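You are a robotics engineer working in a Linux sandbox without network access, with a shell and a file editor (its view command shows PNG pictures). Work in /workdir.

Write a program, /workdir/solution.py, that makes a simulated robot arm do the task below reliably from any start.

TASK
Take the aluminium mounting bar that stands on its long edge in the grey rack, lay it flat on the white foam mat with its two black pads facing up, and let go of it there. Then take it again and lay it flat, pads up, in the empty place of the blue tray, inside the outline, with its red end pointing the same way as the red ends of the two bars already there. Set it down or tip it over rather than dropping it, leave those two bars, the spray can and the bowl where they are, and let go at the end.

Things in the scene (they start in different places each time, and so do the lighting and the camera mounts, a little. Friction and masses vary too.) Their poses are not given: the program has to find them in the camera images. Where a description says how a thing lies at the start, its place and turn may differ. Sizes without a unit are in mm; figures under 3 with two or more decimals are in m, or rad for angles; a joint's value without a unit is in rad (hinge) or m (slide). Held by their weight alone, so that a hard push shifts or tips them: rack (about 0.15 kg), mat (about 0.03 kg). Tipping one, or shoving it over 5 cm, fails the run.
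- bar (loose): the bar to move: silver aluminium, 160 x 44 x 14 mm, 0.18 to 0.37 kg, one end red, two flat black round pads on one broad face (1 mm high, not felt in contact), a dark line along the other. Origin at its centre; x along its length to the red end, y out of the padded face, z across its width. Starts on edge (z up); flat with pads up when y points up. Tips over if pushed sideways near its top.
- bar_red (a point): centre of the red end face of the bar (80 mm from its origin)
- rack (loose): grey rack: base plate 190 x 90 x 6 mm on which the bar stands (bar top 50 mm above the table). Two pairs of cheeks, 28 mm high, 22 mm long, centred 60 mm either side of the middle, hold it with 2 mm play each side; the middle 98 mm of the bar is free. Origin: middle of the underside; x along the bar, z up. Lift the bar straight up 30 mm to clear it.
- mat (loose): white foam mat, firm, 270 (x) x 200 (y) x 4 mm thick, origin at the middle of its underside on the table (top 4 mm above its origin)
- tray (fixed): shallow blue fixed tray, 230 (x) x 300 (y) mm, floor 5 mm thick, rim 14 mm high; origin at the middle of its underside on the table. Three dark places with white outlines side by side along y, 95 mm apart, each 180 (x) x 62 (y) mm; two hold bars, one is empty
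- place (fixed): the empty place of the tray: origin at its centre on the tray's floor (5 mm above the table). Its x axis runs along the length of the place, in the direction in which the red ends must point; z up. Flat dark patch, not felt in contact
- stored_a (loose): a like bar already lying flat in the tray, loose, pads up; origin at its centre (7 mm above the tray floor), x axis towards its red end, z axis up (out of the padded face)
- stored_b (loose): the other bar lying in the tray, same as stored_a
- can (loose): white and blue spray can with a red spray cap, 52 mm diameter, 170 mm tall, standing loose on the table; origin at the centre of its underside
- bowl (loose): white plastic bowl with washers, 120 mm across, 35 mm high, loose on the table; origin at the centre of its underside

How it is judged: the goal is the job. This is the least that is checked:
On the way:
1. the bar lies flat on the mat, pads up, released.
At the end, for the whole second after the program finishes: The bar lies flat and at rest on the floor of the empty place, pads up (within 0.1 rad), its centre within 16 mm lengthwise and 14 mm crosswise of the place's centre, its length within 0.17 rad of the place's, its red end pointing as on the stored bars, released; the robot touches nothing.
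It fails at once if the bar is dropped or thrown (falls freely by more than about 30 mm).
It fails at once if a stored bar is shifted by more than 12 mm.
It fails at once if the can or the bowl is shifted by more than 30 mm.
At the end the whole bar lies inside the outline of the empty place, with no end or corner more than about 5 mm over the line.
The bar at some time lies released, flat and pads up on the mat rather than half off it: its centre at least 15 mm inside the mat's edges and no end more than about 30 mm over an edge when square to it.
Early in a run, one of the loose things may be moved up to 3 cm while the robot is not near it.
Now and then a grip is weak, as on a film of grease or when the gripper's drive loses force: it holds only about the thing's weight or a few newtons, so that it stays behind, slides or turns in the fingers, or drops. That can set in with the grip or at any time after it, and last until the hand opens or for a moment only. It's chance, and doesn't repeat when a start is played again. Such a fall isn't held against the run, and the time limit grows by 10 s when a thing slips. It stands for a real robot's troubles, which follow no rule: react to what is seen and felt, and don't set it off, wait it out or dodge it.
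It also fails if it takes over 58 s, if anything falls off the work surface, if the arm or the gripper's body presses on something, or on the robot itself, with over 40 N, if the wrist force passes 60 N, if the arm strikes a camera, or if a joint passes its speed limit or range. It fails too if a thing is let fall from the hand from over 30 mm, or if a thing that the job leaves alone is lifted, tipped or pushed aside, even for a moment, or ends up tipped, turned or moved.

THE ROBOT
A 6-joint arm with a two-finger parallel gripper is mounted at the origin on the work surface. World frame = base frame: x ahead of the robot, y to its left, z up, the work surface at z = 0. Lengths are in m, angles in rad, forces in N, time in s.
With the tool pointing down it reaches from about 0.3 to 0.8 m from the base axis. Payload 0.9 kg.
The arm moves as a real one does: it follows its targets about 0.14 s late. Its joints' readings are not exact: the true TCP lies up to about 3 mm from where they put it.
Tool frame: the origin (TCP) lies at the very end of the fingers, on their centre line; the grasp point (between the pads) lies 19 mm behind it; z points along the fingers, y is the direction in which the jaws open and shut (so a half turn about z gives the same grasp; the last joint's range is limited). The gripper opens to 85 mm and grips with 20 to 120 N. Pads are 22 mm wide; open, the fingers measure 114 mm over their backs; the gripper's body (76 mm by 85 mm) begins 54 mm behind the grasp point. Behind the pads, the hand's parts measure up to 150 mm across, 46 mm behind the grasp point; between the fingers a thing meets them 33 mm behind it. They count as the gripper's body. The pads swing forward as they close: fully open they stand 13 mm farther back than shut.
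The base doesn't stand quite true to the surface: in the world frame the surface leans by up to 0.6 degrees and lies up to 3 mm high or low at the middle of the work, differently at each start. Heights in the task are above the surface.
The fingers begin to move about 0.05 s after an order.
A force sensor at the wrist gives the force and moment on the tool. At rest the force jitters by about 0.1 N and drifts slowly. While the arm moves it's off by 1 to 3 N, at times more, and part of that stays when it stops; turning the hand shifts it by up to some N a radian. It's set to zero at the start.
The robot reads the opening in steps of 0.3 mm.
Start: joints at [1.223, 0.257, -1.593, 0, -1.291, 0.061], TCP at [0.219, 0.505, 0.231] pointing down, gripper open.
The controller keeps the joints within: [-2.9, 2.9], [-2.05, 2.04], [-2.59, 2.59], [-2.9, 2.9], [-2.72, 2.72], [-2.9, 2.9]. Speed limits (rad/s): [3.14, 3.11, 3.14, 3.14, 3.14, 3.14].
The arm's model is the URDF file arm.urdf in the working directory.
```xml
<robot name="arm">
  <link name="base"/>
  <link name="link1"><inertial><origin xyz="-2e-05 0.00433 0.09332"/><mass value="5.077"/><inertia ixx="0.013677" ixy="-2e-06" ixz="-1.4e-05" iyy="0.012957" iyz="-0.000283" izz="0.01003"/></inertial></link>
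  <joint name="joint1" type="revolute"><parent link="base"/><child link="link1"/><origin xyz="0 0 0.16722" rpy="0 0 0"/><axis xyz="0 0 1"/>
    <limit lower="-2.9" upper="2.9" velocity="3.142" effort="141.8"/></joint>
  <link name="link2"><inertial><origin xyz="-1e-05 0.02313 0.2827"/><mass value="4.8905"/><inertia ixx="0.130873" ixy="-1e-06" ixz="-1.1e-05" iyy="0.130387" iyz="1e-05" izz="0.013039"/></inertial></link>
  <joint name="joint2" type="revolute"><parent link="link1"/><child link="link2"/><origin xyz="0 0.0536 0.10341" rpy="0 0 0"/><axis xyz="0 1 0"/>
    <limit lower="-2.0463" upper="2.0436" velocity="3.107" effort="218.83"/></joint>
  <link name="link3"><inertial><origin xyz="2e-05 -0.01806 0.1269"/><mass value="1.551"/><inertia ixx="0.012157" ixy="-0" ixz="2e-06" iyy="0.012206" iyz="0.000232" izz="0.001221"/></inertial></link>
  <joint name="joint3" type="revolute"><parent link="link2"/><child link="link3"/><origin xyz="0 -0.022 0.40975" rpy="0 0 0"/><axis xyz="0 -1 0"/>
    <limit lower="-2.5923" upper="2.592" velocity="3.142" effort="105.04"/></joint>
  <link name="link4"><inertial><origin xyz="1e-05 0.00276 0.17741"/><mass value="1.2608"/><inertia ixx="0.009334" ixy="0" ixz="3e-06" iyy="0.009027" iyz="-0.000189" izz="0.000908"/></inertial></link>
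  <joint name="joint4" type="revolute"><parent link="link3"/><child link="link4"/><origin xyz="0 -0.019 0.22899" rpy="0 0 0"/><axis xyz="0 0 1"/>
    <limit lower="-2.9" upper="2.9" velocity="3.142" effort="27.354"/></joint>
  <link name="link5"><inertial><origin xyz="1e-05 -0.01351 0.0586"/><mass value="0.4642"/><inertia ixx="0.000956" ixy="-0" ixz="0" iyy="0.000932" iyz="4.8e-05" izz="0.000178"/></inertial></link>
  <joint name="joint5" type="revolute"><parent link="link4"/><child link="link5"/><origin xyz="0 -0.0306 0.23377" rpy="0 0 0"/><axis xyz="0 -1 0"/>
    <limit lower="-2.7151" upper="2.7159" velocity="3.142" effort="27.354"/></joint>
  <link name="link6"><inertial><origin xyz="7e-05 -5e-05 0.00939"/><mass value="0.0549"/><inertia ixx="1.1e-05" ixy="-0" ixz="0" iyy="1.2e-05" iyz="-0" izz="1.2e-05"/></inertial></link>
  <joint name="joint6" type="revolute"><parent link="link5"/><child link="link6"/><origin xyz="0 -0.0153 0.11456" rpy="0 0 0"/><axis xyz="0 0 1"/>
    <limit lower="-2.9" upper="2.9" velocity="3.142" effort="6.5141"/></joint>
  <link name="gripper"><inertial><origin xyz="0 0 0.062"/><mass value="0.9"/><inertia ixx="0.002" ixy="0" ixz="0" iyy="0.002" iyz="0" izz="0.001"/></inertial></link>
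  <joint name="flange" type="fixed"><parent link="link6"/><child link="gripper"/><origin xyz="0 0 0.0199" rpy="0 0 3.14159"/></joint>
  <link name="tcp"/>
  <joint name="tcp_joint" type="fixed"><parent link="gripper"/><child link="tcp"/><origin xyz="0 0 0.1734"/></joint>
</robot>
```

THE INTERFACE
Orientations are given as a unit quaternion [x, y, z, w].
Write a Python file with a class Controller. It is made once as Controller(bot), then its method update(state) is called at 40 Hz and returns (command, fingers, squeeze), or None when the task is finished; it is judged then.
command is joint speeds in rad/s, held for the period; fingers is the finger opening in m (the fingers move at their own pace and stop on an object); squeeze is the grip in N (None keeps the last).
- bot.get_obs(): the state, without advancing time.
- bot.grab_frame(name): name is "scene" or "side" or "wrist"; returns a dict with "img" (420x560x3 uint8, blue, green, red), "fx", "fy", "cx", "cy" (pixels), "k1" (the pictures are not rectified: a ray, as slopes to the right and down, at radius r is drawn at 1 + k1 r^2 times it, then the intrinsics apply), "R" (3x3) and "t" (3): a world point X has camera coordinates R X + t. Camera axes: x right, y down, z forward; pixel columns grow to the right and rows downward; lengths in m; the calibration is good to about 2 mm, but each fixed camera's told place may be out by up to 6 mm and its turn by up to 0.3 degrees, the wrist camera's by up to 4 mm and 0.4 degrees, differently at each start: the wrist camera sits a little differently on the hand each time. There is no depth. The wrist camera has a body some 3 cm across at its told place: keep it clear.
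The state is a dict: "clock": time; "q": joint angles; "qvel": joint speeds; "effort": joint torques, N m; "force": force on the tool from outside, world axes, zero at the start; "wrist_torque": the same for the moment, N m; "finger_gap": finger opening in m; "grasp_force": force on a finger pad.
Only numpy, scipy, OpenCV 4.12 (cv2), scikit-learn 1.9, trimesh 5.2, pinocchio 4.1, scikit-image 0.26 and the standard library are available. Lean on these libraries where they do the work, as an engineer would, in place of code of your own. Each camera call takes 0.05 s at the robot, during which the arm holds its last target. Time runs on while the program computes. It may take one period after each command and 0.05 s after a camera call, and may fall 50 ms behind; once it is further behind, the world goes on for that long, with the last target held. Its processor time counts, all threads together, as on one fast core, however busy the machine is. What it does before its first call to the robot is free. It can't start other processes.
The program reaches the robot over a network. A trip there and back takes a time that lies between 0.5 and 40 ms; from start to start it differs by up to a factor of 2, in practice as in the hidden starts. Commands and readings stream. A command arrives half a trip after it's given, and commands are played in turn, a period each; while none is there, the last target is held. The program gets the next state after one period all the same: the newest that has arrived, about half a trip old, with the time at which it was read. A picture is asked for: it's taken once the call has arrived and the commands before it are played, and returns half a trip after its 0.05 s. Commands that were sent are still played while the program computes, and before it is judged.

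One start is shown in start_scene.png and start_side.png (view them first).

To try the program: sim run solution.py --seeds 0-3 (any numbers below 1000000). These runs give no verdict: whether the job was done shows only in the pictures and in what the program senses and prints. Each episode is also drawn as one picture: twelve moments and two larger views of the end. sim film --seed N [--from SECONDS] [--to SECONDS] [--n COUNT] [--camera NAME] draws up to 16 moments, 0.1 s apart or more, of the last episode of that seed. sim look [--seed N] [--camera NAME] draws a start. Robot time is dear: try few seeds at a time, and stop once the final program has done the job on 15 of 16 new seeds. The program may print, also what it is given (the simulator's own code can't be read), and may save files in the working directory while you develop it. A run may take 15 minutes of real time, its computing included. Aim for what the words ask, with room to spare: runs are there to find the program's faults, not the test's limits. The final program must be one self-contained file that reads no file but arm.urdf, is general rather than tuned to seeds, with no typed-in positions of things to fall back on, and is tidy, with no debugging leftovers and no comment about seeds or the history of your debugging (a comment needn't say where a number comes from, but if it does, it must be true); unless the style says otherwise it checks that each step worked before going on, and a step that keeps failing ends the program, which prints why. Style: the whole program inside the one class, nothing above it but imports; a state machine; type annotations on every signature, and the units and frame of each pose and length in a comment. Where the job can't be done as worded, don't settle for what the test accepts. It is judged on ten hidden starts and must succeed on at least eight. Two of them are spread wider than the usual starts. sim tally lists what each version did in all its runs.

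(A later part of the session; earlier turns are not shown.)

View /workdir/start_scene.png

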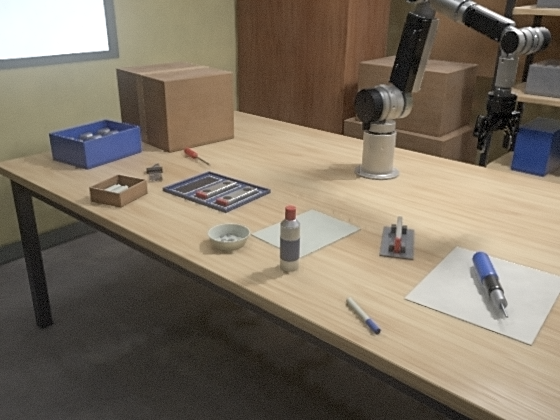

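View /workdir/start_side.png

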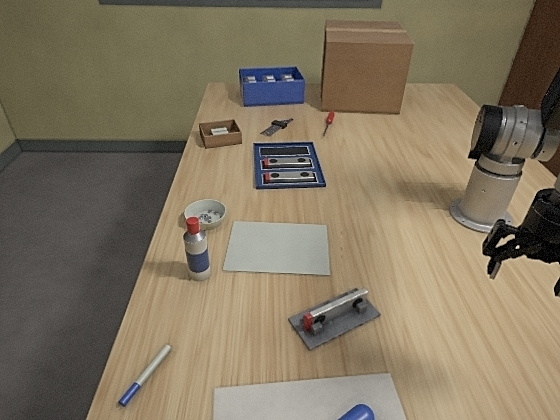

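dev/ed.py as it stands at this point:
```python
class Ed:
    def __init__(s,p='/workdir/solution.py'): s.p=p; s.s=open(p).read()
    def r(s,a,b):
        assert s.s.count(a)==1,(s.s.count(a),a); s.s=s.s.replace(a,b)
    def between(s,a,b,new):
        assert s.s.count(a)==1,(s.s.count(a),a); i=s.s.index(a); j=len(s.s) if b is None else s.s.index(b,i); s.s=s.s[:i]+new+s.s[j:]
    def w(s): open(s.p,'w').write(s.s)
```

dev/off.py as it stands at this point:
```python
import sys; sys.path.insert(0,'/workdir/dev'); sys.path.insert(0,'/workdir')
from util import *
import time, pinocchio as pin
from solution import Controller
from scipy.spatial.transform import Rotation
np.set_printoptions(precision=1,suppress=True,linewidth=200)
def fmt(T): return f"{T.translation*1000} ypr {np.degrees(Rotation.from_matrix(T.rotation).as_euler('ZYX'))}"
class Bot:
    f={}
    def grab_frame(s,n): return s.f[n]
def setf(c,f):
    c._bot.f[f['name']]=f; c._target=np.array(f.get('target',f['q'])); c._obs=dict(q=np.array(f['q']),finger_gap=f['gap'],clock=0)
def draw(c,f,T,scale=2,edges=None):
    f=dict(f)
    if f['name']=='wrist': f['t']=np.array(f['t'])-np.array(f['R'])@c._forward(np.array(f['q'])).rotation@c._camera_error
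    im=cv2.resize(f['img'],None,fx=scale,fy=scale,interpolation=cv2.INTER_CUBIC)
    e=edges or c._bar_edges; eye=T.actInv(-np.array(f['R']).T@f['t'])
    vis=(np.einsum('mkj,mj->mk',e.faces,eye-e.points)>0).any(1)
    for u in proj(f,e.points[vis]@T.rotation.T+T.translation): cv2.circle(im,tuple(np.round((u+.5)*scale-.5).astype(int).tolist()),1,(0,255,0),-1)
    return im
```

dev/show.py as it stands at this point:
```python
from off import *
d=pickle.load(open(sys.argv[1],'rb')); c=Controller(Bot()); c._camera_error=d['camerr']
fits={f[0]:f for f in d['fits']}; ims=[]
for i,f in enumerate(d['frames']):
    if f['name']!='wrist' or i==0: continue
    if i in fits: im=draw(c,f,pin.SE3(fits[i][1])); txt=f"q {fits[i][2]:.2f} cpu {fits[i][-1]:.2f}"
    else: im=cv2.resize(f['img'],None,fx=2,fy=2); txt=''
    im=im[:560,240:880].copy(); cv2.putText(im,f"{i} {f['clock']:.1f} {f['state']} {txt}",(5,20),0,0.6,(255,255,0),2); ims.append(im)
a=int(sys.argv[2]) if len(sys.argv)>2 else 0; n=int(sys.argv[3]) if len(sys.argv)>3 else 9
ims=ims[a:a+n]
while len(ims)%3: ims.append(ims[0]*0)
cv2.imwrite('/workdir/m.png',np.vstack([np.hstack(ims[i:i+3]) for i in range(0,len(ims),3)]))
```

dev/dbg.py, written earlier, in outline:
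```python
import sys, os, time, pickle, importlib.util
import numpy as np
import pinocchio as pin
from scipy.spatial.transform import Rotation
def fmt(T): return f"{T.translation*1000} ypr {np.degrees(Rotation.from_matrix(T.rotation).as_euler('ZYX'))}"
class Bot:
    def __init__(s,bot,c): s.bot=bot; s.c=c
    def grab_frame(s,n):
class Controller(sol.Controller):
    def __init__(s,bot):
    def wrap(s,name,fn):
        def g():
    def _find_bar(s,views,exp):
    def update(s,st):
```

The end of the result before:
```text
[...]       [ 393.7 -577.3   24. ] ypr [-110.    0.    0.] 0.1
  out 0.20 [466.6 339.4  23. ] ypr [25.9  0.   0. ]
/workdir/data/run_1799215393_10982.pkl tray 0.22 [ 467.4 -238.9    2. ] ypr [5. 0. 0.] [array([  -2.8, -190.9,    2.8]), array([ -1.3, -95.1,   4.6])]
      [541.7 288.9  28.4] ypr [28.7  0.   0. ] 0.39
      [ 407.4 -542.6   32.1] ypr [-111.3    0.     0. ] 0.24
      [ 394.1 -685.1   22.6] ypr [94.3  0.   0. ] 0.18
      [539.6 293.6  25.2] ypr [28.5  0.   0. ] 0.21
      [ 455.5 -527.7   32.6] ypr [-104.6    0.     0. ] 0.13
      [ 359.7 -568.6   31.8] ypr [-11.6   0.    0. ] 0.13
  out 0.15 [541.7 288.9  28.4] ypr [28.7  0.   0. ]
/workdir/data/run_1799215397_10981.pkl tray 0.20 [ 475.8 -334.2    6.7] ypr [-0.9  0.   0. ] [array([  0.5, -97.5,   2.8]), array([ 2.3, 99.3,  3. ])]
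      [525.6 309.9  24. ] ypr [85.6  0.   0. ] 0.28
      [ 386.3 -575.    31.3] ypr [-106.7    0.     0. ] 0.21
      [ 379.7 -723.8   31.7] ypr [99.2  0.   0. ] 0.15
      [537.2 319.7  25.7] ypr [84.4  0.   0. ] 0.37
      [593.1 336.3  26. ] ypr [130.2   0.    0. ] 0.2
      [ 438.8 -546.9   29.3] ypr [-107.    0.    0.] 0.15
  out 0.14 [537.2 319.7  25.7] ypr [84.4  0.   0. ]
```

```bash
cd /workdir; cat > dev/e3.py <<'E'
from ed import *
e=Ed()
e.r("""                if np.linalg.norm(bar.translation[:2]) < self.REACH[1]:
""","""                if self._in_rack:
                    plate = self.RACK_PLATE @ bar.rotation.T + bar.translation
                    quality += 0.4 * self._sample(view, np.abs(view.warmth) < 0.09, plate).mean()
                else:
                    quality -= 0.5 * np.linalg.norm(cap - self._tool().translation)
                if np.linalg.norm(bar.translation[:2]) < self.REACH[1]:
""")
e.r("    MAT_SIZE, MAT_TOP","    RACK_PLATE = np.mgrid[-0.08:0.08:9j, -0.035:0.035:5j, -0.022:0:1j][..., 0].T   # bar frame\n    MAT_SIZE, MAT_TOP")
e.r("half, axes = self.BAR_HALF, np.eye(3)","half, axes = self.BAR_HALF - self.ROUNDING, np.eye(3)")
e.r("[half[0] - self.CAP_LENGTH, 0, 0]","[self.BAR_HALF[0] - self.CAP_LENGTH, 0, 0]")
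e.r("rim = circle + [x, half[1] + 0.0005, 0]","rim = circle + [x, self.BAR_HALF[1] + self.PAD_HEIGHT, 0]")
e.r("CAP_LENGTH, PAD_RADIUS, PAD_OFFSET = 0.012, 0.015, 0.050","ROUNDING, CAP_LENGTH = 0.0004, 0.012            # rounded edges show a little inside the box\n    PAD_RADIUS, PAD_OFFSET, PAD_HEIGHT = 0.015, 0.050, 0.001")
e.w()
E
python dev/e3.py; cat > dev/t6.py <<'E'
from off import *
D=[]
for p in sorted(glob.glob('/workdir/data/run_*')):
    d=pickle.load(open(p,'rb')); c=Controller(Bot()); c._camera_error=d['camerr']; fs=[f for f in d['fits'] if f[4]==2]
    for ft in ([fs[0],fs[1]] if '52' in p[-13:-7] else [fs[-1],fs[-2]]):
        v=[]
        for i in (ft[0],ft[0]-1): setf(c,d['frames'][i]); v.append(c._look('wrist'))
        T=pin.SE3(ft[1]); roll=np.round(np.arctan2(T.rotation[2,1],T.rotation[2,2])/np.pi*2)*np.pi/2
        D.append((v,pin.SE3(Rotation.from_euler('ZX',[c._heading(T),roll]).as_matrix(),T.translation)))
for kw in (dict(ROUNDING=0),dict(ROUNDING=.0004),dict(ROUNDING=.0008),dict(PAD_RADIUS=.0145),dict(PAD_RADIUS=.0155),dict(PAD_HEIGHT=0),dict(CAP_LENGTH=.013)):
    c=Controller(Bot())
    for k,x in kw.items(): setattr(c,k,x)
    c._bar_edges=c._model_bar(); r=[c._best_fit(v,[T],True) for v,T in D]; r1=[c._best_fit(v[:1],[T],True) for v,T in D]
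    print(kw,np.array([x[1]*100 for x in r]),np.mean([x[1] for x in r]).round(3),np.array([x[0].translation[2]*1000 for x in r]),np.array([(y[0].translation-x[0].translation)[2]*1000 for x,y in zip(r,r1)]))
E
OMP_NUM_THREADS=1 python dev/t6.py
```

```text
{'ROUNDING': 0} [23.9 34.9 29.9 39.6 58.1 39.3 56.3 39.7 49.3 32.4] 0.403 [26.9  9.9 31.2 12.6 13.4 13.   8.2 10.  12.7  9.5] [ -8.8   0.6 -16.2  -0.3   0.8  -0.8   2.    1.8  -0.    1.7]
{'ROUNDING': 0.0004} [25.5 37.  31.9 44.1 59.1 43.4 57.  40.3 52.2 36. ] 0.426 [26.3 11.2 32.6 13.7 14.4 14.   9.  10.4 13.5  9.9] [ -3.1   0.4 -16.4  -0.3   1.8  -0.3   2.7   3.6   0.5  -0.4]
{'ROUNDING': 0.0008} [25.  38.  31.2 46.5 58.9 46.3 56.5 40.3 53.3 40.1] 0.436 [28.   9.9 31.4 14.3 15.1 14.6  9.4 11.3 14.2 10.9] [-13.8   0.2 -14.4   0.3   2.    0.5   3.2   3.4   1.1   0.1]
{'PAD_RADIUS': 0.0145} [25.4 34.8 31.8 41.4 56.8 40.7 54.9 38.  50.3 33.7] 0.408 [26.3 11.1 32.7 14.5 14.6 14.4  9.2 10.7 13.7 10.3] [-12.2   1.  -16.1  -0.4   1.6  -0.    2.5   2.4   0.6  -0.2]
{'PAD_RADIUS': 0.0155} [25.6 37.6 32.  44.9 59.6 44.2 57.4 40.9 52.5 36.6] 0.431 [26.4 11.  32.6 13.4 14.2 13.7  8.7 10.2 13.3  9.8] [-12.3  -8.4 -16.4  -1.    1.   -1.1   2.6   3.3  -0.1  -1. ]
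{'PAD_HEIGHT': 0} [26.3 36.  33.2 43.5 58.9 42.8 56.7 40.  52.1 35.4] 0.425 [27.6 11.4 32.4 14.1 14.8 14.4  9.4 11.  13.8 10.4] [ -5.4   0.7 -14.1  -0.3   1.9  -0.1   2.9   3.4   0.8  -0.5]
{'CAP_LENGTH': 0.013} [25.6 36.2 32.1 42.8 58.1 42.3 55.8 39.5 51.4 34.8] 0.419 [26.  11.4 32.6 14.2 14.8 14.6  9.5 11.3 13.9 10. ] [-11.9   0.6 -14.5  -0.1   2.   -0.4   2.8   3.    0.8   0.1]
```

```bash
cd /workdir; sed -i 's/ROUNDING, CAP_LENGTH = 0.0004/ROUNDING, CAP_LENGTH = 0.0006/' solution.py; mkdir -p data/old; mv data/run_* data/old/; sim run dev/dbg.py --seeds 1-4
```

```text
seed 1: ran (25.74 s, 1.07 s of it while the program computed)
  peaks (forces smoothed over 0.04 s; joint_speed as a share of its limit): {'wrist_N': 17.87, 'joint_speed': 0.69}
  printed:
      0.0-  0.0 SURVEY camerr [2.5 2.9 1.1] mat [590.  75.   4.] ypr [0. 0. 0.] can [720.3 264.2] tray [ 475. -350.    5.] ypr [-5.  0.  0.]
      0.0-  2.1 READ_TRAY place [ 475.8 -334.3    6.8] ypr [-1.  0.  0.]
      2.1-  5.0 LOCATE bar [526.6 315.3  27.9] ypr [86.3  0.   0. ] q=0.27 in place [ 40.  650.4  21.1] ypr [87.2  0.   0. ]
      5.0-  5.3 CHOOSE goal [610.  65.  25.] ypr [ 0.  0. 42.] mat [610.  65.   4.] can [720.6 264. ] matdone False
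      5.3-  8.4 TAKE gap 12.8 gf 70
      8.4-  9.7 CARRY grip [-0. -0. -2.] ypr [  0.   0. 180.]
      9.7- 11.6 SET_DOWN dz [-0.3  0.1  0.4]
     11.6- 13.4 TIP_OVER 
     13.4- 15.2 LOCATE bar [607.7  57.2  10. ] ypr [ 0.7  0.  90. ] q=0.37 in place [125.4 393.6   3.2] ypr [ 1.7  0.  90. ]
     15.2- 15.5 CHOOSE goal [ 475.8 -334.3   13.8] ypr [-1.  0. 90.] mat [600.  65.   4.] can [720.4 263.9] matdone True
     15.5- 18.2 TAKE gap 42.0 gf 71
     18.2- 20.0 CARRY grip [-0.  -6.1 -0. ] ypr [ 0.  0. 90.]
     20.0- 21.9 SET_DOWN dz [ 0.6 -0.3  0. ]
     21.9- 22.4 RELEASE 
     22.4- 24.1 LOCATE bar [ 475.8 -333.5   13.7] ypr [-1.2  0.  90. ] q=0.53 in place [0.1 0.8 6.9] ypr [-0.2  0.  90. ]
     24.1- 24.4 CHOOSE goal [ 475.8 -334.3   13.8] ypr [-1.  0. 90.] mat [600.  65.   4.] can [720.4 264.1] matdone True
    Done after 24.4 s: the bar lies in its place.
    data/run_1799215551_17308.pkl
seed 2: ran (25.7 s, 1.16 s of it while the program computed)
  peaks (forces smoothed over 0.04 s; joint_speed as a share of its limit): {'wrist_N': 18.15, 'joint_speed': 0.69}
  printed:
      0.0-  0.0 SURVEY camerr [ 4.1 -0.3  0.2] mat [575.  75.   4.] ypr [-5.  0.  0.] can [760.2 260.1] tray [ 485. -310.    5.] ypr [5. 0. 0.]
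      0.0-  2.2 READ_TRAY place [ 467.4 -238.8    2. ] ypr [5. 0. 0.]
      2.2-  4.8 LOCATE bar [537.5 285.1  27.4] ypr [29.5  0.   0. ] q=0.29 in place [115.4 515.8  25.3] ypr [24.5  0.   0. ]
      4.8-  5.0 CHOOSE goal [590.  85.  25.] ypr [-5.  0. 42.] mat [590.  85.   4.] can [760.  260.5] matdone False
      5.0-  8.2 TAKE gap 12.8 gf 69
      8.2-  9.5 CARRY grip [-0. -0. -2.] ypr [  0.   0. 180.]
      9.5- 11.5 SET_DOWN dz [-0.5  1.  -0.4]
     11.5- 13.2 TIP_OVER 
     13.2- 15.2 LOCATE bar [585.7  75.   10.3] ypr [-5.6  0.  90. ] q=0.42 in place [145.1 302.4   8.2] ypr [-10.6   0.   90. ]
     15.2- 15.5 CHOOSE goal [ 467.4 -238.8    9. ] ypr [ 5.  0. 90.] mat [590.  85.   4.] can [760.  260.5] matdone True
     15.5- 18.2 TAKE gap 42.0 gf 71
     18.2- 19.8 CARRY grip [-0.  -6.1 -0. ] ypr [ 0.  0. 90.]
     19.8- 21.8 SET_DOWN dz [ 0.7 -0.2  1.3]
     21.8- 22.3 RELEASE 
     22.3- 24.1 LOCATE bar [ 467.7 -238.8    9.1] ypr [ 5.1  0.  90. ] q=0.57 in place [ 0.3 -0.   7. ] ypr [ 0.1  0.  90. ]
     24.1- 24.4 CHOOSE goal [ 467.4 -238.8    9. ] ypr [ 5.  0. 90.] mat [590.  85.   4.] can [760.  260.5] matdone True
    Done after 24.4 s: the bar lies in its place.
    data/run_1799215552_17310.pkl
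seed 3: ran (26.45 s, 1.13 s of it while the program computed)
  peaks (forces smoothed over 0.04 s; joint_speed as a share of its limit): {'wrist_N': 20.94, 'joint_speed': 0.68}
  printed:
      0.0-  0.0 SURVEY camerr [0.6 0.2 2.1] mat [530. 120.   4.] ypr [0. 0. 0.] can [745.7 224.7] tray [ 535. -320.    5.] ypr [15.  0.  0.]
      0.0-  2.2 READ_TRAY place [ 564.4 -414.9    1.3] ypr [16.2  0.   0. ]
      2.2-  4.8 LOCATE bar [512.3 358.   23.6] ypr [75.2  0.   0. ] q=0.31 in place [166.1 756.6  22.3] ypr [58.9  0.   0. ]
      4.8-  5.1 CHOOSE goal [550. 115.  25.] ypr [30.  0. 42.] mat [550. 115.   4.] can [745.7 224.8] matdone False
      5.1-  8.2 TAKE gap 12.8 gf 69
      8.2-  9.5 CARRY grip [-0. -0. -2.] ypr [  0.   0. 180.]
      9.5- 11.7 SET_DOWN dz [-0.5  0.3 -3. ]
     11.7- 13.5 TIP_OVER 
     13.5- 15.3 LOCATE bar [552.9 104.   12.1] ypr [29.8  0.  90. ] q=0.40 in place [134.1 501.4  10.8] ypr [13.6  0.  90. ]
     15.3- 15.7 CHOOSE goal [ 564.4 -414.9    8.3] ypr [16.2  0.  90. ] mat [550. 115.   4.] can [745.6 224.9] matdone True
     15.7- 18.4 TAKE gap 41.6 gf 71
     18.4- 20.6 CARRY grip [-0.  -6.1 -0. ] ypr [ 0.  0. 90.]
     20.6- 22.3 SET_DOWN dz [ 0.4 -0.3  5.3]
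     22.3- 22.8 RELEASE 
     22.8- 24.7 LOCATE bar [ 564.1 -414.3    9.3] ypr [16.3  0.  90. ] q=0.56 in place [-0.1  0.7  8. ] ypr [ 0.1  0.  90. ]
     24.7- 25.1 CHOOSE goal [ 564.4 -414.9    8.3] ypr [16.2  0.  90. ] mat [550. 115.   4.] can [745.7 224.8] matdone True
    Done after 25.1 s: the bar lies in its place.
    data/run_1799215553_17309.pkl
seed 4: ran (24.84 s, 1.07 s of it while the program computed)
  peaks (forces smoothed over 0.04 s; joint_speed as a share of its limit): {'wrist_N': 17.78, 'joint_speed': 0.63}
  printed:
      0.0-  0.0 SURVEY camerr [ 0.   0.1 -2.6] mat [500. 140.   4.] ypr [0. 0. 0.] can [716.3 205.1] tray [ 640. -190.    5.] ypr [-5.  0.  0.]
      0.0-  1.9 READ_TRAY place [648.1 -88.8   8.6] ypr [-3.7  0.   0. ]
      1.9-  4.6 LOCATE bar [462.5 437.7  30.2] ypr [44.7  0.   0. ] q=0.33 in place [-219.2  513.4   21.6] ypr [48.4  0.   0. ]
      4.6-  5.0 CHOOSE goal [515. 130.  25.] ypr [ 3.  0. 42.] mat [515. 130.   4.] can [715.  204.3] matdone False
      5.0-  8.1 TAKE gap 12.8 gf 70
      8.1-  9.6 CARRY grip [-0. -0. -2.] ypr [  0.   0. 180.]
      9.6- 11.3 SET_DOWN dz [-0.3  0.3  3.6]
     11.3- 13.0 TIP_OVER 
     13.0- 15.0 LOCATE bar [513.3 121.1  14.6] ypr [ 4.1  0.  90. ] q=0.38 in place [-148.1  200.8    6. ] ypr [ 7.8  0.  90. ]
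     15.0- 15.3 CHOOSE goal [648.1 -88.8  15.6] ypr [-3.7  0.  90. ] mat [520. 135.   4.] can [725.3 216.6] matdone True
     15.3- 18.0 TAKE gap 42.0 gf 71
     18.0- 19.3 CARRY grip [-0.  -6.1 -0. ] ypr [ 0.  0. 90.]
     19.3- 21.1 SET_DOWN dz [ 0.7 -0.2  1.2]
     21.1- 21.6 RELEASE 
     21.6- 23.2 LOCATE bar [647.9 -87.7  15.3] ypr [-3.6  0.  90. ] q=0.56 in place [-0.2  1.1  6.7] ypr [ 0.1  0.  90. ]
     23.2- 23.5 CHOOSE goal [648.1 -88.8  15.6] ypr [-3.7  0.  90. ] mat [520. 135.   4.] can [725.4 216.4] matdone True
    Done after 23.5 s: the bar lies in its place.
    data/run_1799215552_17307.pkl
seed 1 drawn, picture: /workdir/pics/film_15_1.png
seed 2 drawn, picture: /workdir/pics/film_15_2.png
seed 3 drawn, picture: /workdir/pics/film_15_3.png
seed 4 drawn, picture: /workdir/pics/film_15_4.png
4 run
```

View /workdir/pics/film_15_3.png

```bash
cd /workdir; python dev/show.py data/run_1799215553_17309.pkl 0 9
```

View /workdir/m.png

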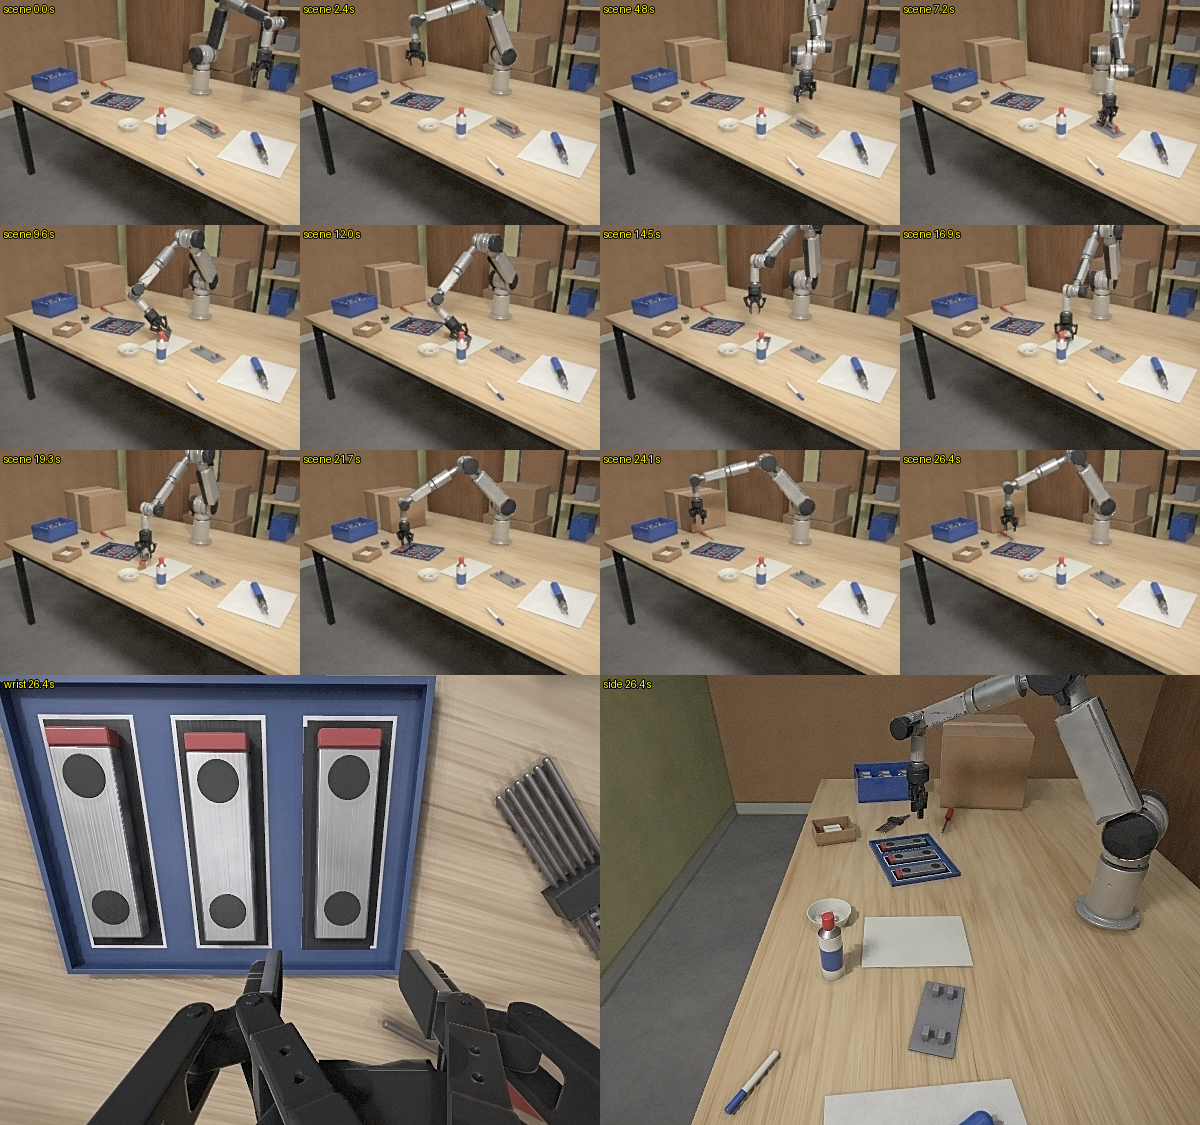

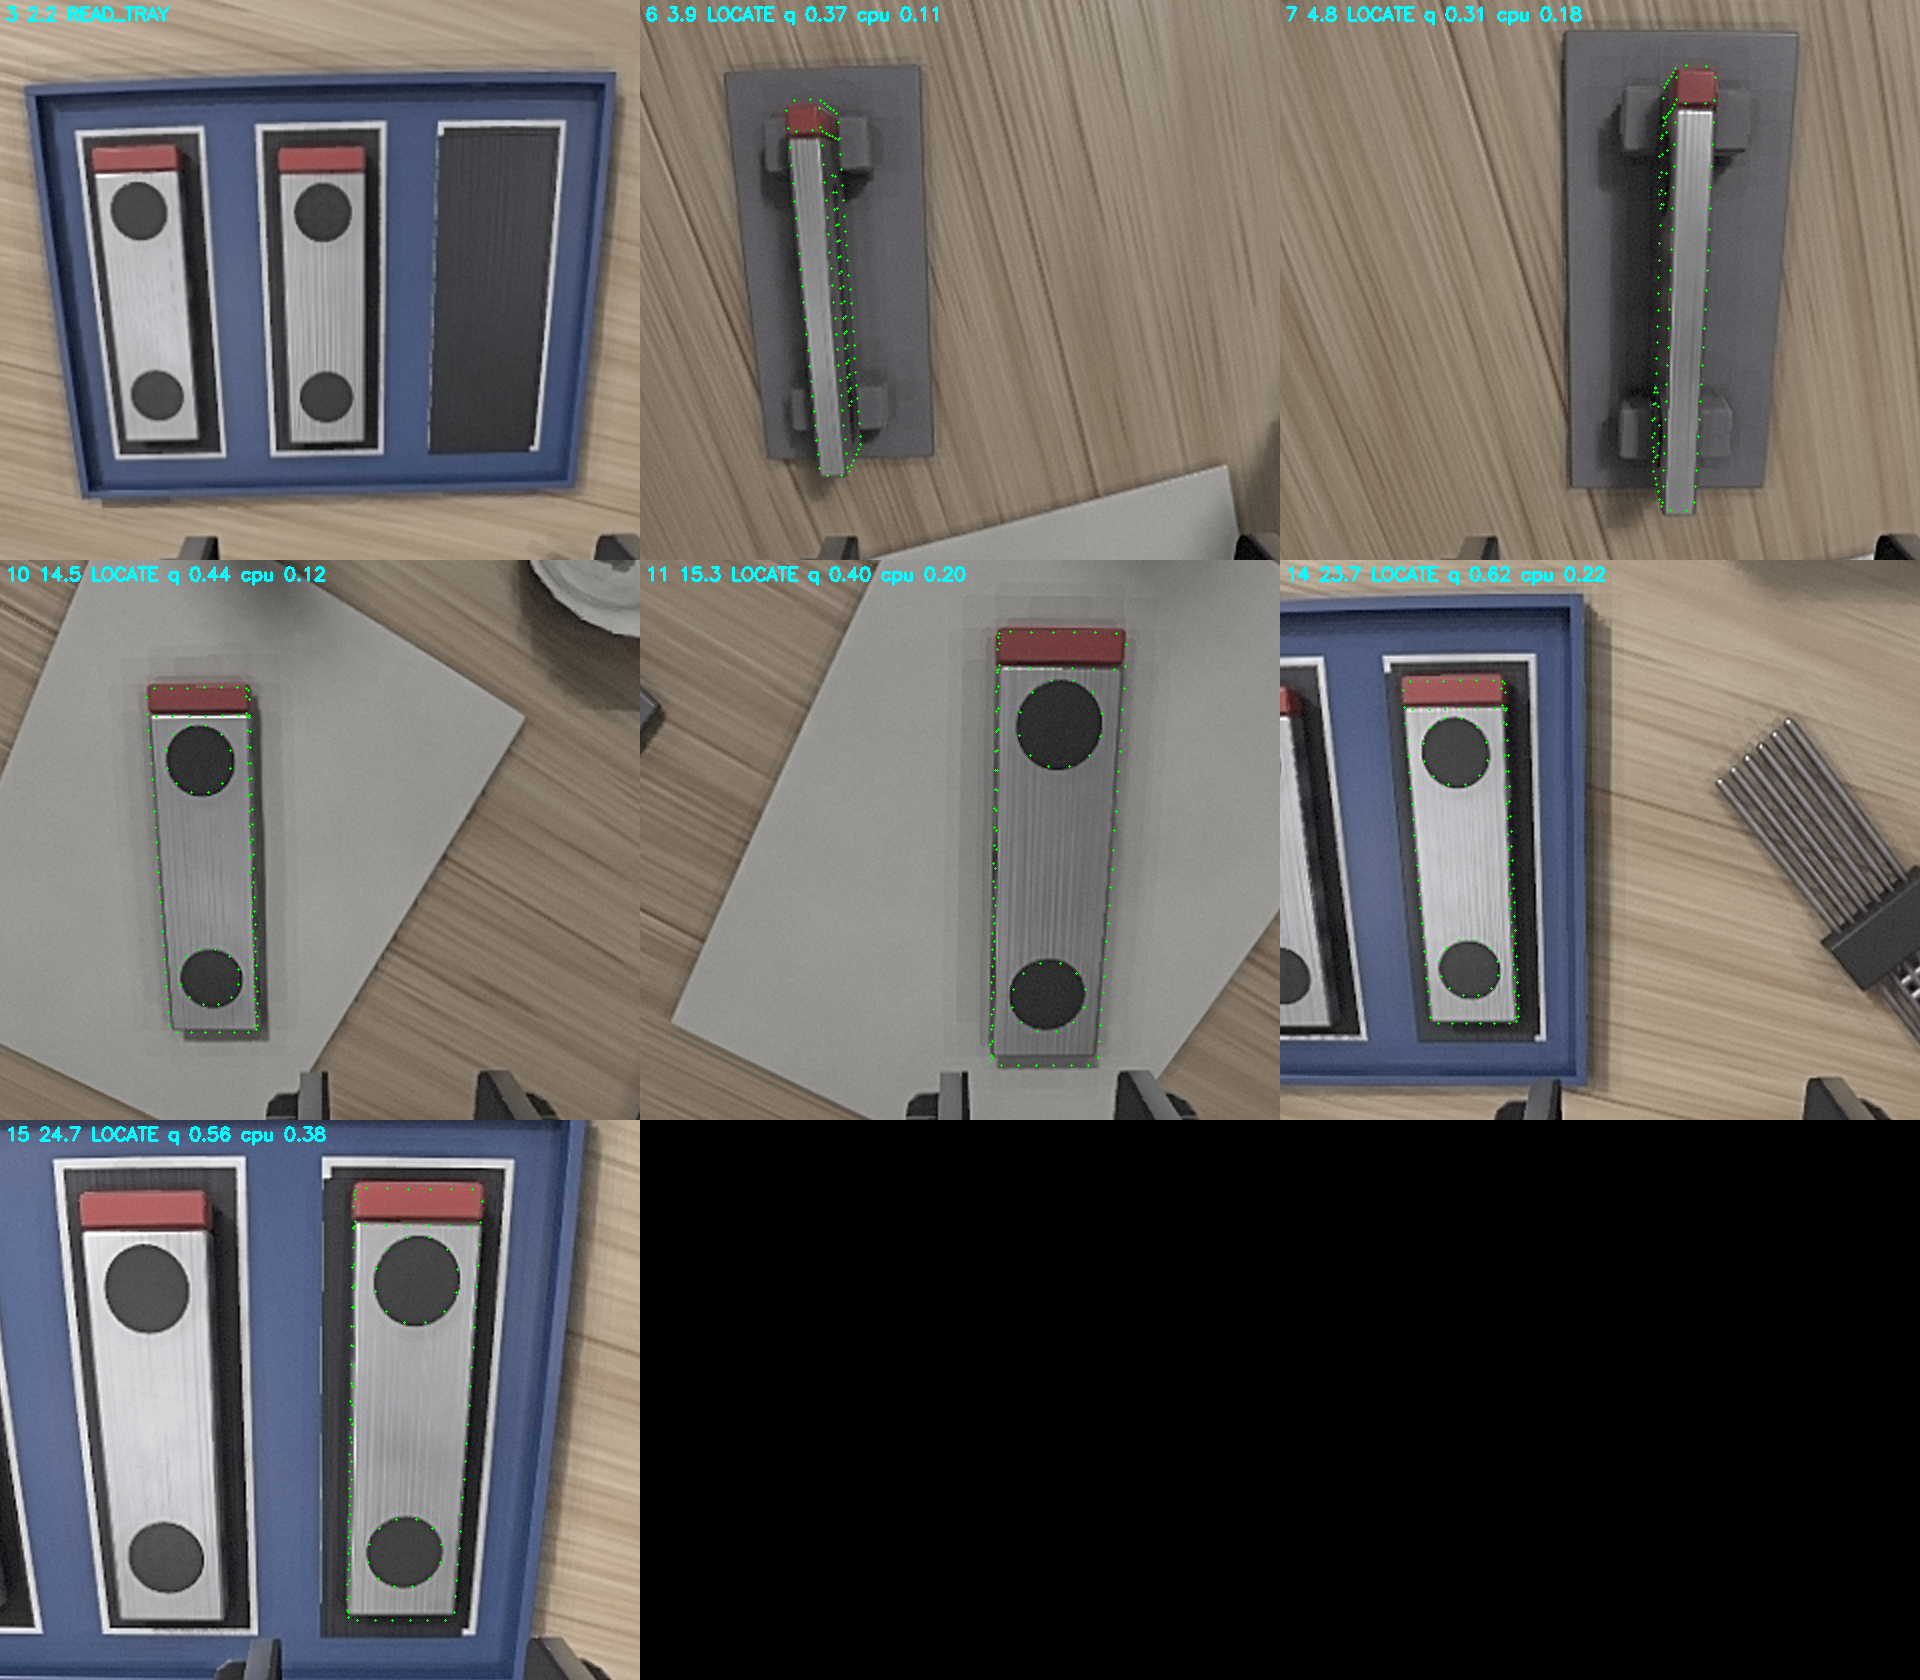

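```bash
cd /workdir; cat > dev/t7.py <<'E'
from off import *
import matplotlib
E
cat > dev/t7.py <<'E'
from off import *
ims=[]
for p in sorted(glob.glob('/workdir/data/run_*')):
    d=pickle.load(open(p,'rb')); c=Controller(Bot()); c._camera_error=d['camerr']; ft=d['fits'][-1]
    setf(c,d['frames'][ft[0]]); v=c._make_view(d['frames'][ft[0]],420,(3,1)); v.position=c._look('wrist').position; T=pin.SE3(ft[1])
    xs=np.arange(-.09,.09,.0001)
    for name,zs in (('mid',np.linspace(-.002,.002,5)),):
        P=np.array([[[x,.007,z] for x in xs] for z in zs]); s=c._sample(v,v.light,P@T.rotation.T+T.translation).mean(0); g=np.gradient(cv2.GaussianBlur(s[None],(0,0),4)[0])
        from scipy.signal import find_peaks
        pk,_=find_peaks(np.abs(g),height=1.2,distance=15); print([(round(xs[i]*1000,1),int(np.sign(g[i]))) for i in pk])
    zs=np.arange(-.028,.028,.0001)
    for x0 in (-.05,0,.05):
        P=np.array([[[x,.007,z] for z in zs] for x in np.linspace(-.002,.002,5)+x0]); s=c._sample(v,v.light,P@T.rotation.T+T.translation).mean(0); g=np.gradient(cv2.GaussianBlur(s[None],(0,0),4)[0])
        pk,_=find_peaks(np.abs(g),height=1.5,distance=15); print('    ',x0,[(round(zs[i]*1000,1),int(np.sign(g[i]))) for i in pk])
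E
python dev/t7.py | sed 's/np.float64//g'
```

```text
[((-85.6), 1), ((-82.6), -1), ((-77.2), 1), ((-64.9), -1), ((-35.0), 1), ((35.2), -1), ((64.8), 1), ((68.4), -1), ((71.2), 1), ((81.3), -1), ((87.8), 1)]
     -0.05 [((-21.3), 1), ((-14.5), -1), ((15.2), 1), ((21.6), -1)]
     0 [((-20.7), 1), ((20.2), -1)]
     0.05 [((-21.1), 1), ((-16.8), 1), ((-14.8), -1), ((14.6), 1), ((18.4), 1), ((20.3), -1)]
[((-84.1), 1), ((-81.3), -1), ((-76.8), 1), ((-65.0), -1), ((-35.0), 1), ((35.3), -1), ((65.0), 1), ((68.4), -1), ((70.8), 1), ((81.5), -1), ((89.2), 1)]
     -0.05 [((-20.4), 1), ((-14.7), -1), ((15.3), 1), ((20.3), -1)]
     0 [((-20.4), 1), ((20.5), -1)]
     0.05 [((-20.6), 1), ((-18.9), -1), ((-15.1), -1), ((14.8), 1), ((20.1), -1)]
[((-85.8), 1), ((-83.7), -1), ((-76.9), 1), ((-65.4), -1), ((-35.8), 1), ((35.0), -1), ((64.5), 1), ((68.5), -1), ((70.7), 1), ((82.0), -1), ((88.0), 1)]
     -0.05 [((-22.2), 1), ((-20.5), 1), ((-18.7), -1), ((-17.1), 1), ((-14.9), -1), ((15.0), 1), ((20.5), -1), ((27.1), 1)]
     0 [((-22.2), 1), ((-20.5), 1), ((-12.8), 1), ((20.7), -1), ((27.0), 1)]
     0.05 [((-21.9), 1), ((-20.3), -1), ((-14.5), -1), ((14.9), 1), ((21.6), -1), ((27.2), 1)]
[((-87.1), -1), ((-76.4), 1), ((-64.9), -1), ((-35.4), 1), ((34.8), -1), ((64.6), 1), ((68.3), -1), ((70.7), 1), ((81.5), -1), ((85.9), 1), ((88.9), -1)]
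     -0.05 [((-22.4), 1), ((-20.8), 1), ((-15.0), -1), ((14.8), 1), ((20.9), -1), ((27.3), 1)]
     0 [((-20.9), 1), ((20.8), -1)]
     0.05 [((-21.2), 1), ((-19.7), -1), ((-14.7), -1), ((15.2), 1), ((21.2), -1)]
```

```bash
cd /workdir; cat > dev/e4.py <<'E'
from ed import *
e=Ed()
e.r("ROUNDING, CAP_LENGTH = 0.0006","ROUNDING, CAP_LENGTH = 0.0008")
e.r("PAD_RADIUS, PAD_OFFSET, PAD_HEIGHT = 0.015, 0.050, 0.001","PAD_RADIUS, PAD_HEIGHT, PAD_CENTRES = 0.015, 0.001, (0.048, -0.052)")
e.r("for x in (self.PAD_OFFSET, -self.PAD_OFFSET):","for x in self.PAD_CENTRES:")
e.w()
E
python dev/e4.py; mv data/run_* data/old/
cat > dev/flip.py <<'E'
import sys; sys.path.insert(0,'/workdir/dev')
import dbg, numpy as np
class Controller(dbg.Controller):
    wrong=True
    def _on_mat(s,h,roll=0.0):
        if s.wrong and roll!=0: return super()._on_mat(h,-np.pi-roll)
        return super()._on_mat(h,roll)
    def _state_tip_over(s):
        r=yield from super()._state_tip_over(); s.wrong=False; return r
E
sim run dev/flip.py --seeds 5-6
```

```text
seed 5: ran (49.38 s, 1.28 s of it while the program computed)
  peaks (forces smoothed over 0.04 s; joint_speed as a share of its limit): {'wrist_N': 19.49, 'joint_speed': 0.68}
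  printed:
    /workdir/solution.py:154: UserWarning: Gimbal lock detected. Setting third angle to zero since it is not possible to uniquely determine all angles.
      state = yield from getattr(self, "_state_" + state.name.lower())()
      0.0-  0.0 SURVEY camerr [-1.6 -0.7 -1.6] mat [480. -20.   4.] ypr [-5.  0.  0.] can [693.9 232. ] tray [ 525. -320.    5.] ypr [10.  0.  0.]
      0.0-  2.2 READ_TRAY place [ 551.4 -425.2    2.2] ypr [12.3  0.   0. ]
      2.2-  4.7 LOCATE bar [454.4 236.8  28.1] ypr [57.  0.  0.] q=0.32 in place [ 45.7 667.5  25.9] ypr [44.7  0.   0. ]
      4.7-  5.1 CHOOSE goal [455. -10.  25.] ypr [ -2.   0. -42.] mat [455. -10.   4.] can [694.2 231.9] matdone False
      5.1-  8.2 TAKE gap 12.5 gf 74
      8.2- 10.1 CARRY grip [-0. -0. -2.] ypr [  0.   0. 180.]
     10.1- 12.0 SET_DOWN dz [ 0.6 -0.3  1.7]
     12.0- 13.8 TIP_OVER 
     13.8- 15.9 LOCATE bar [455.9  -3.8   8.8] ypr [ -1.3   0.  -90. ] q=0.39 in place [ -3.9 432.1   6.6] ypr [-13.6   0.  -90. ]
     15.9- 16.2 CHOOSE goal [455. -10.  84.] ypr [-32. -90.   0.] mat [455. -10.   4.] can [691.7 228.6] matdone False
     16.2- 19.7 TAKE gap 42.0 gf 73
     19.7- 22.2 CARRY grip [54.2 -1.2  0. ] ypr [ 45.   0. -90.]
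     22.2- 24.8 SET_DOWN dz [0.9 0.2 4. ]
     24.8- 28.2 REGRIP 
     28.2- 30.7 CARRY grip [54.2  1.2  0. ] ypr [135.   0. -90.]
     30.7- 33.6 SET_DOWN dz [ 0.8 -0.2  1.3]
     33.6- 34.1 RELEASE 
     34.1- 36.5 LOCATE bar [458.3  -2.3  10. ] ypr [-120.7    0.    90. ] q=0.42 in place [ -1.2 433.    7.8] ypr [-132.9    0.    90. ]
     36.5- 36.8 CHOOSE goal [ 551.4 -425.2    9.2] ypr [12.3  0.  90. ] mat [455. -10.   4.] can [694.  231.4] matdone True
     36.8- 39.5 TAKE gap 42.0 gf 71
     39.5- 43.4 CARRY grip [-0.  -6.1 -0. ] ypr [-180.    0.  -90.]
     43.4- 45.5 SET_DOWN dz [ 0.7 -0.5  0.2]
     45.5- 46.0 RELEASE 
     46.0- 47.7 LOCATE bar [ 551.9 -425.4    7.3] ypr [12.2  0.  90. ] q=0.59 in place [ 0.5 -0.2  5.1] ypr [-0.1  0.  90. ]
     47.7- 48.0 CHOOSE goal [ 551.4 -425.2    9.2] ypr [12.3  0.  90. ] mat [455. -10.   4.] can [693.4 231.5] matdone True
    Done after 48.0 s: the bar lies in its place.
    data/run_1799215639_22742.pkl
seed 6: ran (35.05 s, 0.99 s of it while the program computed)
  peaks (forces smoothed over 0.04 s; joint_speed as a share of its limit): {'wrist_N': 9.6, 'joint_speed': 0.69}
  printed:
    /workdir/solution.py:154: UserWarning: Gimbal lock detected. Setting third angle to zero since it is not possible to uniquely determine all angles.
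      state = yield from getattr(self, "_state_" + state.name.lower())()
      0.0-  0.0 SURVEY camerr [ 0.9 -1.   3.2] mat [635. -55.   4.] ypr [5. 0. 0.] can [701.5 222.9] tray [ 390. -265.    5.] ypr [10.  0.  0.]
      0.0-  2.2 READ_TRAY place [ 395.7 -253.1    9.3] ypr [10.4  0.   0. ]
      2.2-  5.0 LOCATE bar [401.  422.1  31.6] ypr [76.9  0.   0. ] q=0.33 in place [127.5 663.1  22.3] ypr [66.5  0.   0. ]
      5.0-  5.3 CHOOSE goal [660. -55.  25.] ypr [ 35.   0. -42.] mat [660. -55.   4.] can [701.8 223. ] matdone False
      5.3-  8.4 TAKE gap 12.8 gf 69
      8.4- 10.8 CARRY grip [-0. -0. -2.] ypr [  0.   0. 180.]
     10.8- 12.7 SET_DOWN dz [0.8 0.  2.3]
     12.7- 14.4 TIP_OVER 
     14.4- 16.9 LOCATE bar [653.8 -47.3  11.5] ypr [ 36.2   0.  -90. ] q=0.32 in place [291.1 155.7   2.3] ypr [ 25.8   0.  -90. ]
     16.9- 17.2 CHOOSE goal [660. -55.  84.] ypr [-175.   90.    0.] mat [660. -55.   4.] can [702.1 223.1] matdone False
     17.2- 20.9 TAKE gap 42.0 gf 71
     20.9- 24.0 CARRY grip [-54.2  -1.2   0. ] ypr [-45.   0. -90.]
     24.0- 26.7 SET_DOWN dz [0.9 0.2 3.5]
     26.7- 30.0 REGRIP 
     30.0- 32.2 CARRY grip [-54.2   1.2   0. ] ypr [-135.    0.  -90.]
    32.2 s: SET_DOWN failed: the way down is out of reach or too near the can.
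    32.5 s: RECOVER failed: the way down is out of reach or too near the can.
    32.8 s: RECOVER failed: the way down is out of reach or too near the can.
    33.1 s: RECOVER failed: the way down is out of reach or too near the can.
    33.4 s: RECOVER failed: the way down is out of reach or too near the can.
    33.7 s: RECOVER failed: the way down is out of reach or too near the can.
    Stopped: steps keep failing.
    data/run_1799215627_22743.pkl
seed 5 drawn, picture: /workdir/pics/film_17_5.png
seed 6 drawn, picture: /workdir/pics/film_17_6.png
2 run
```

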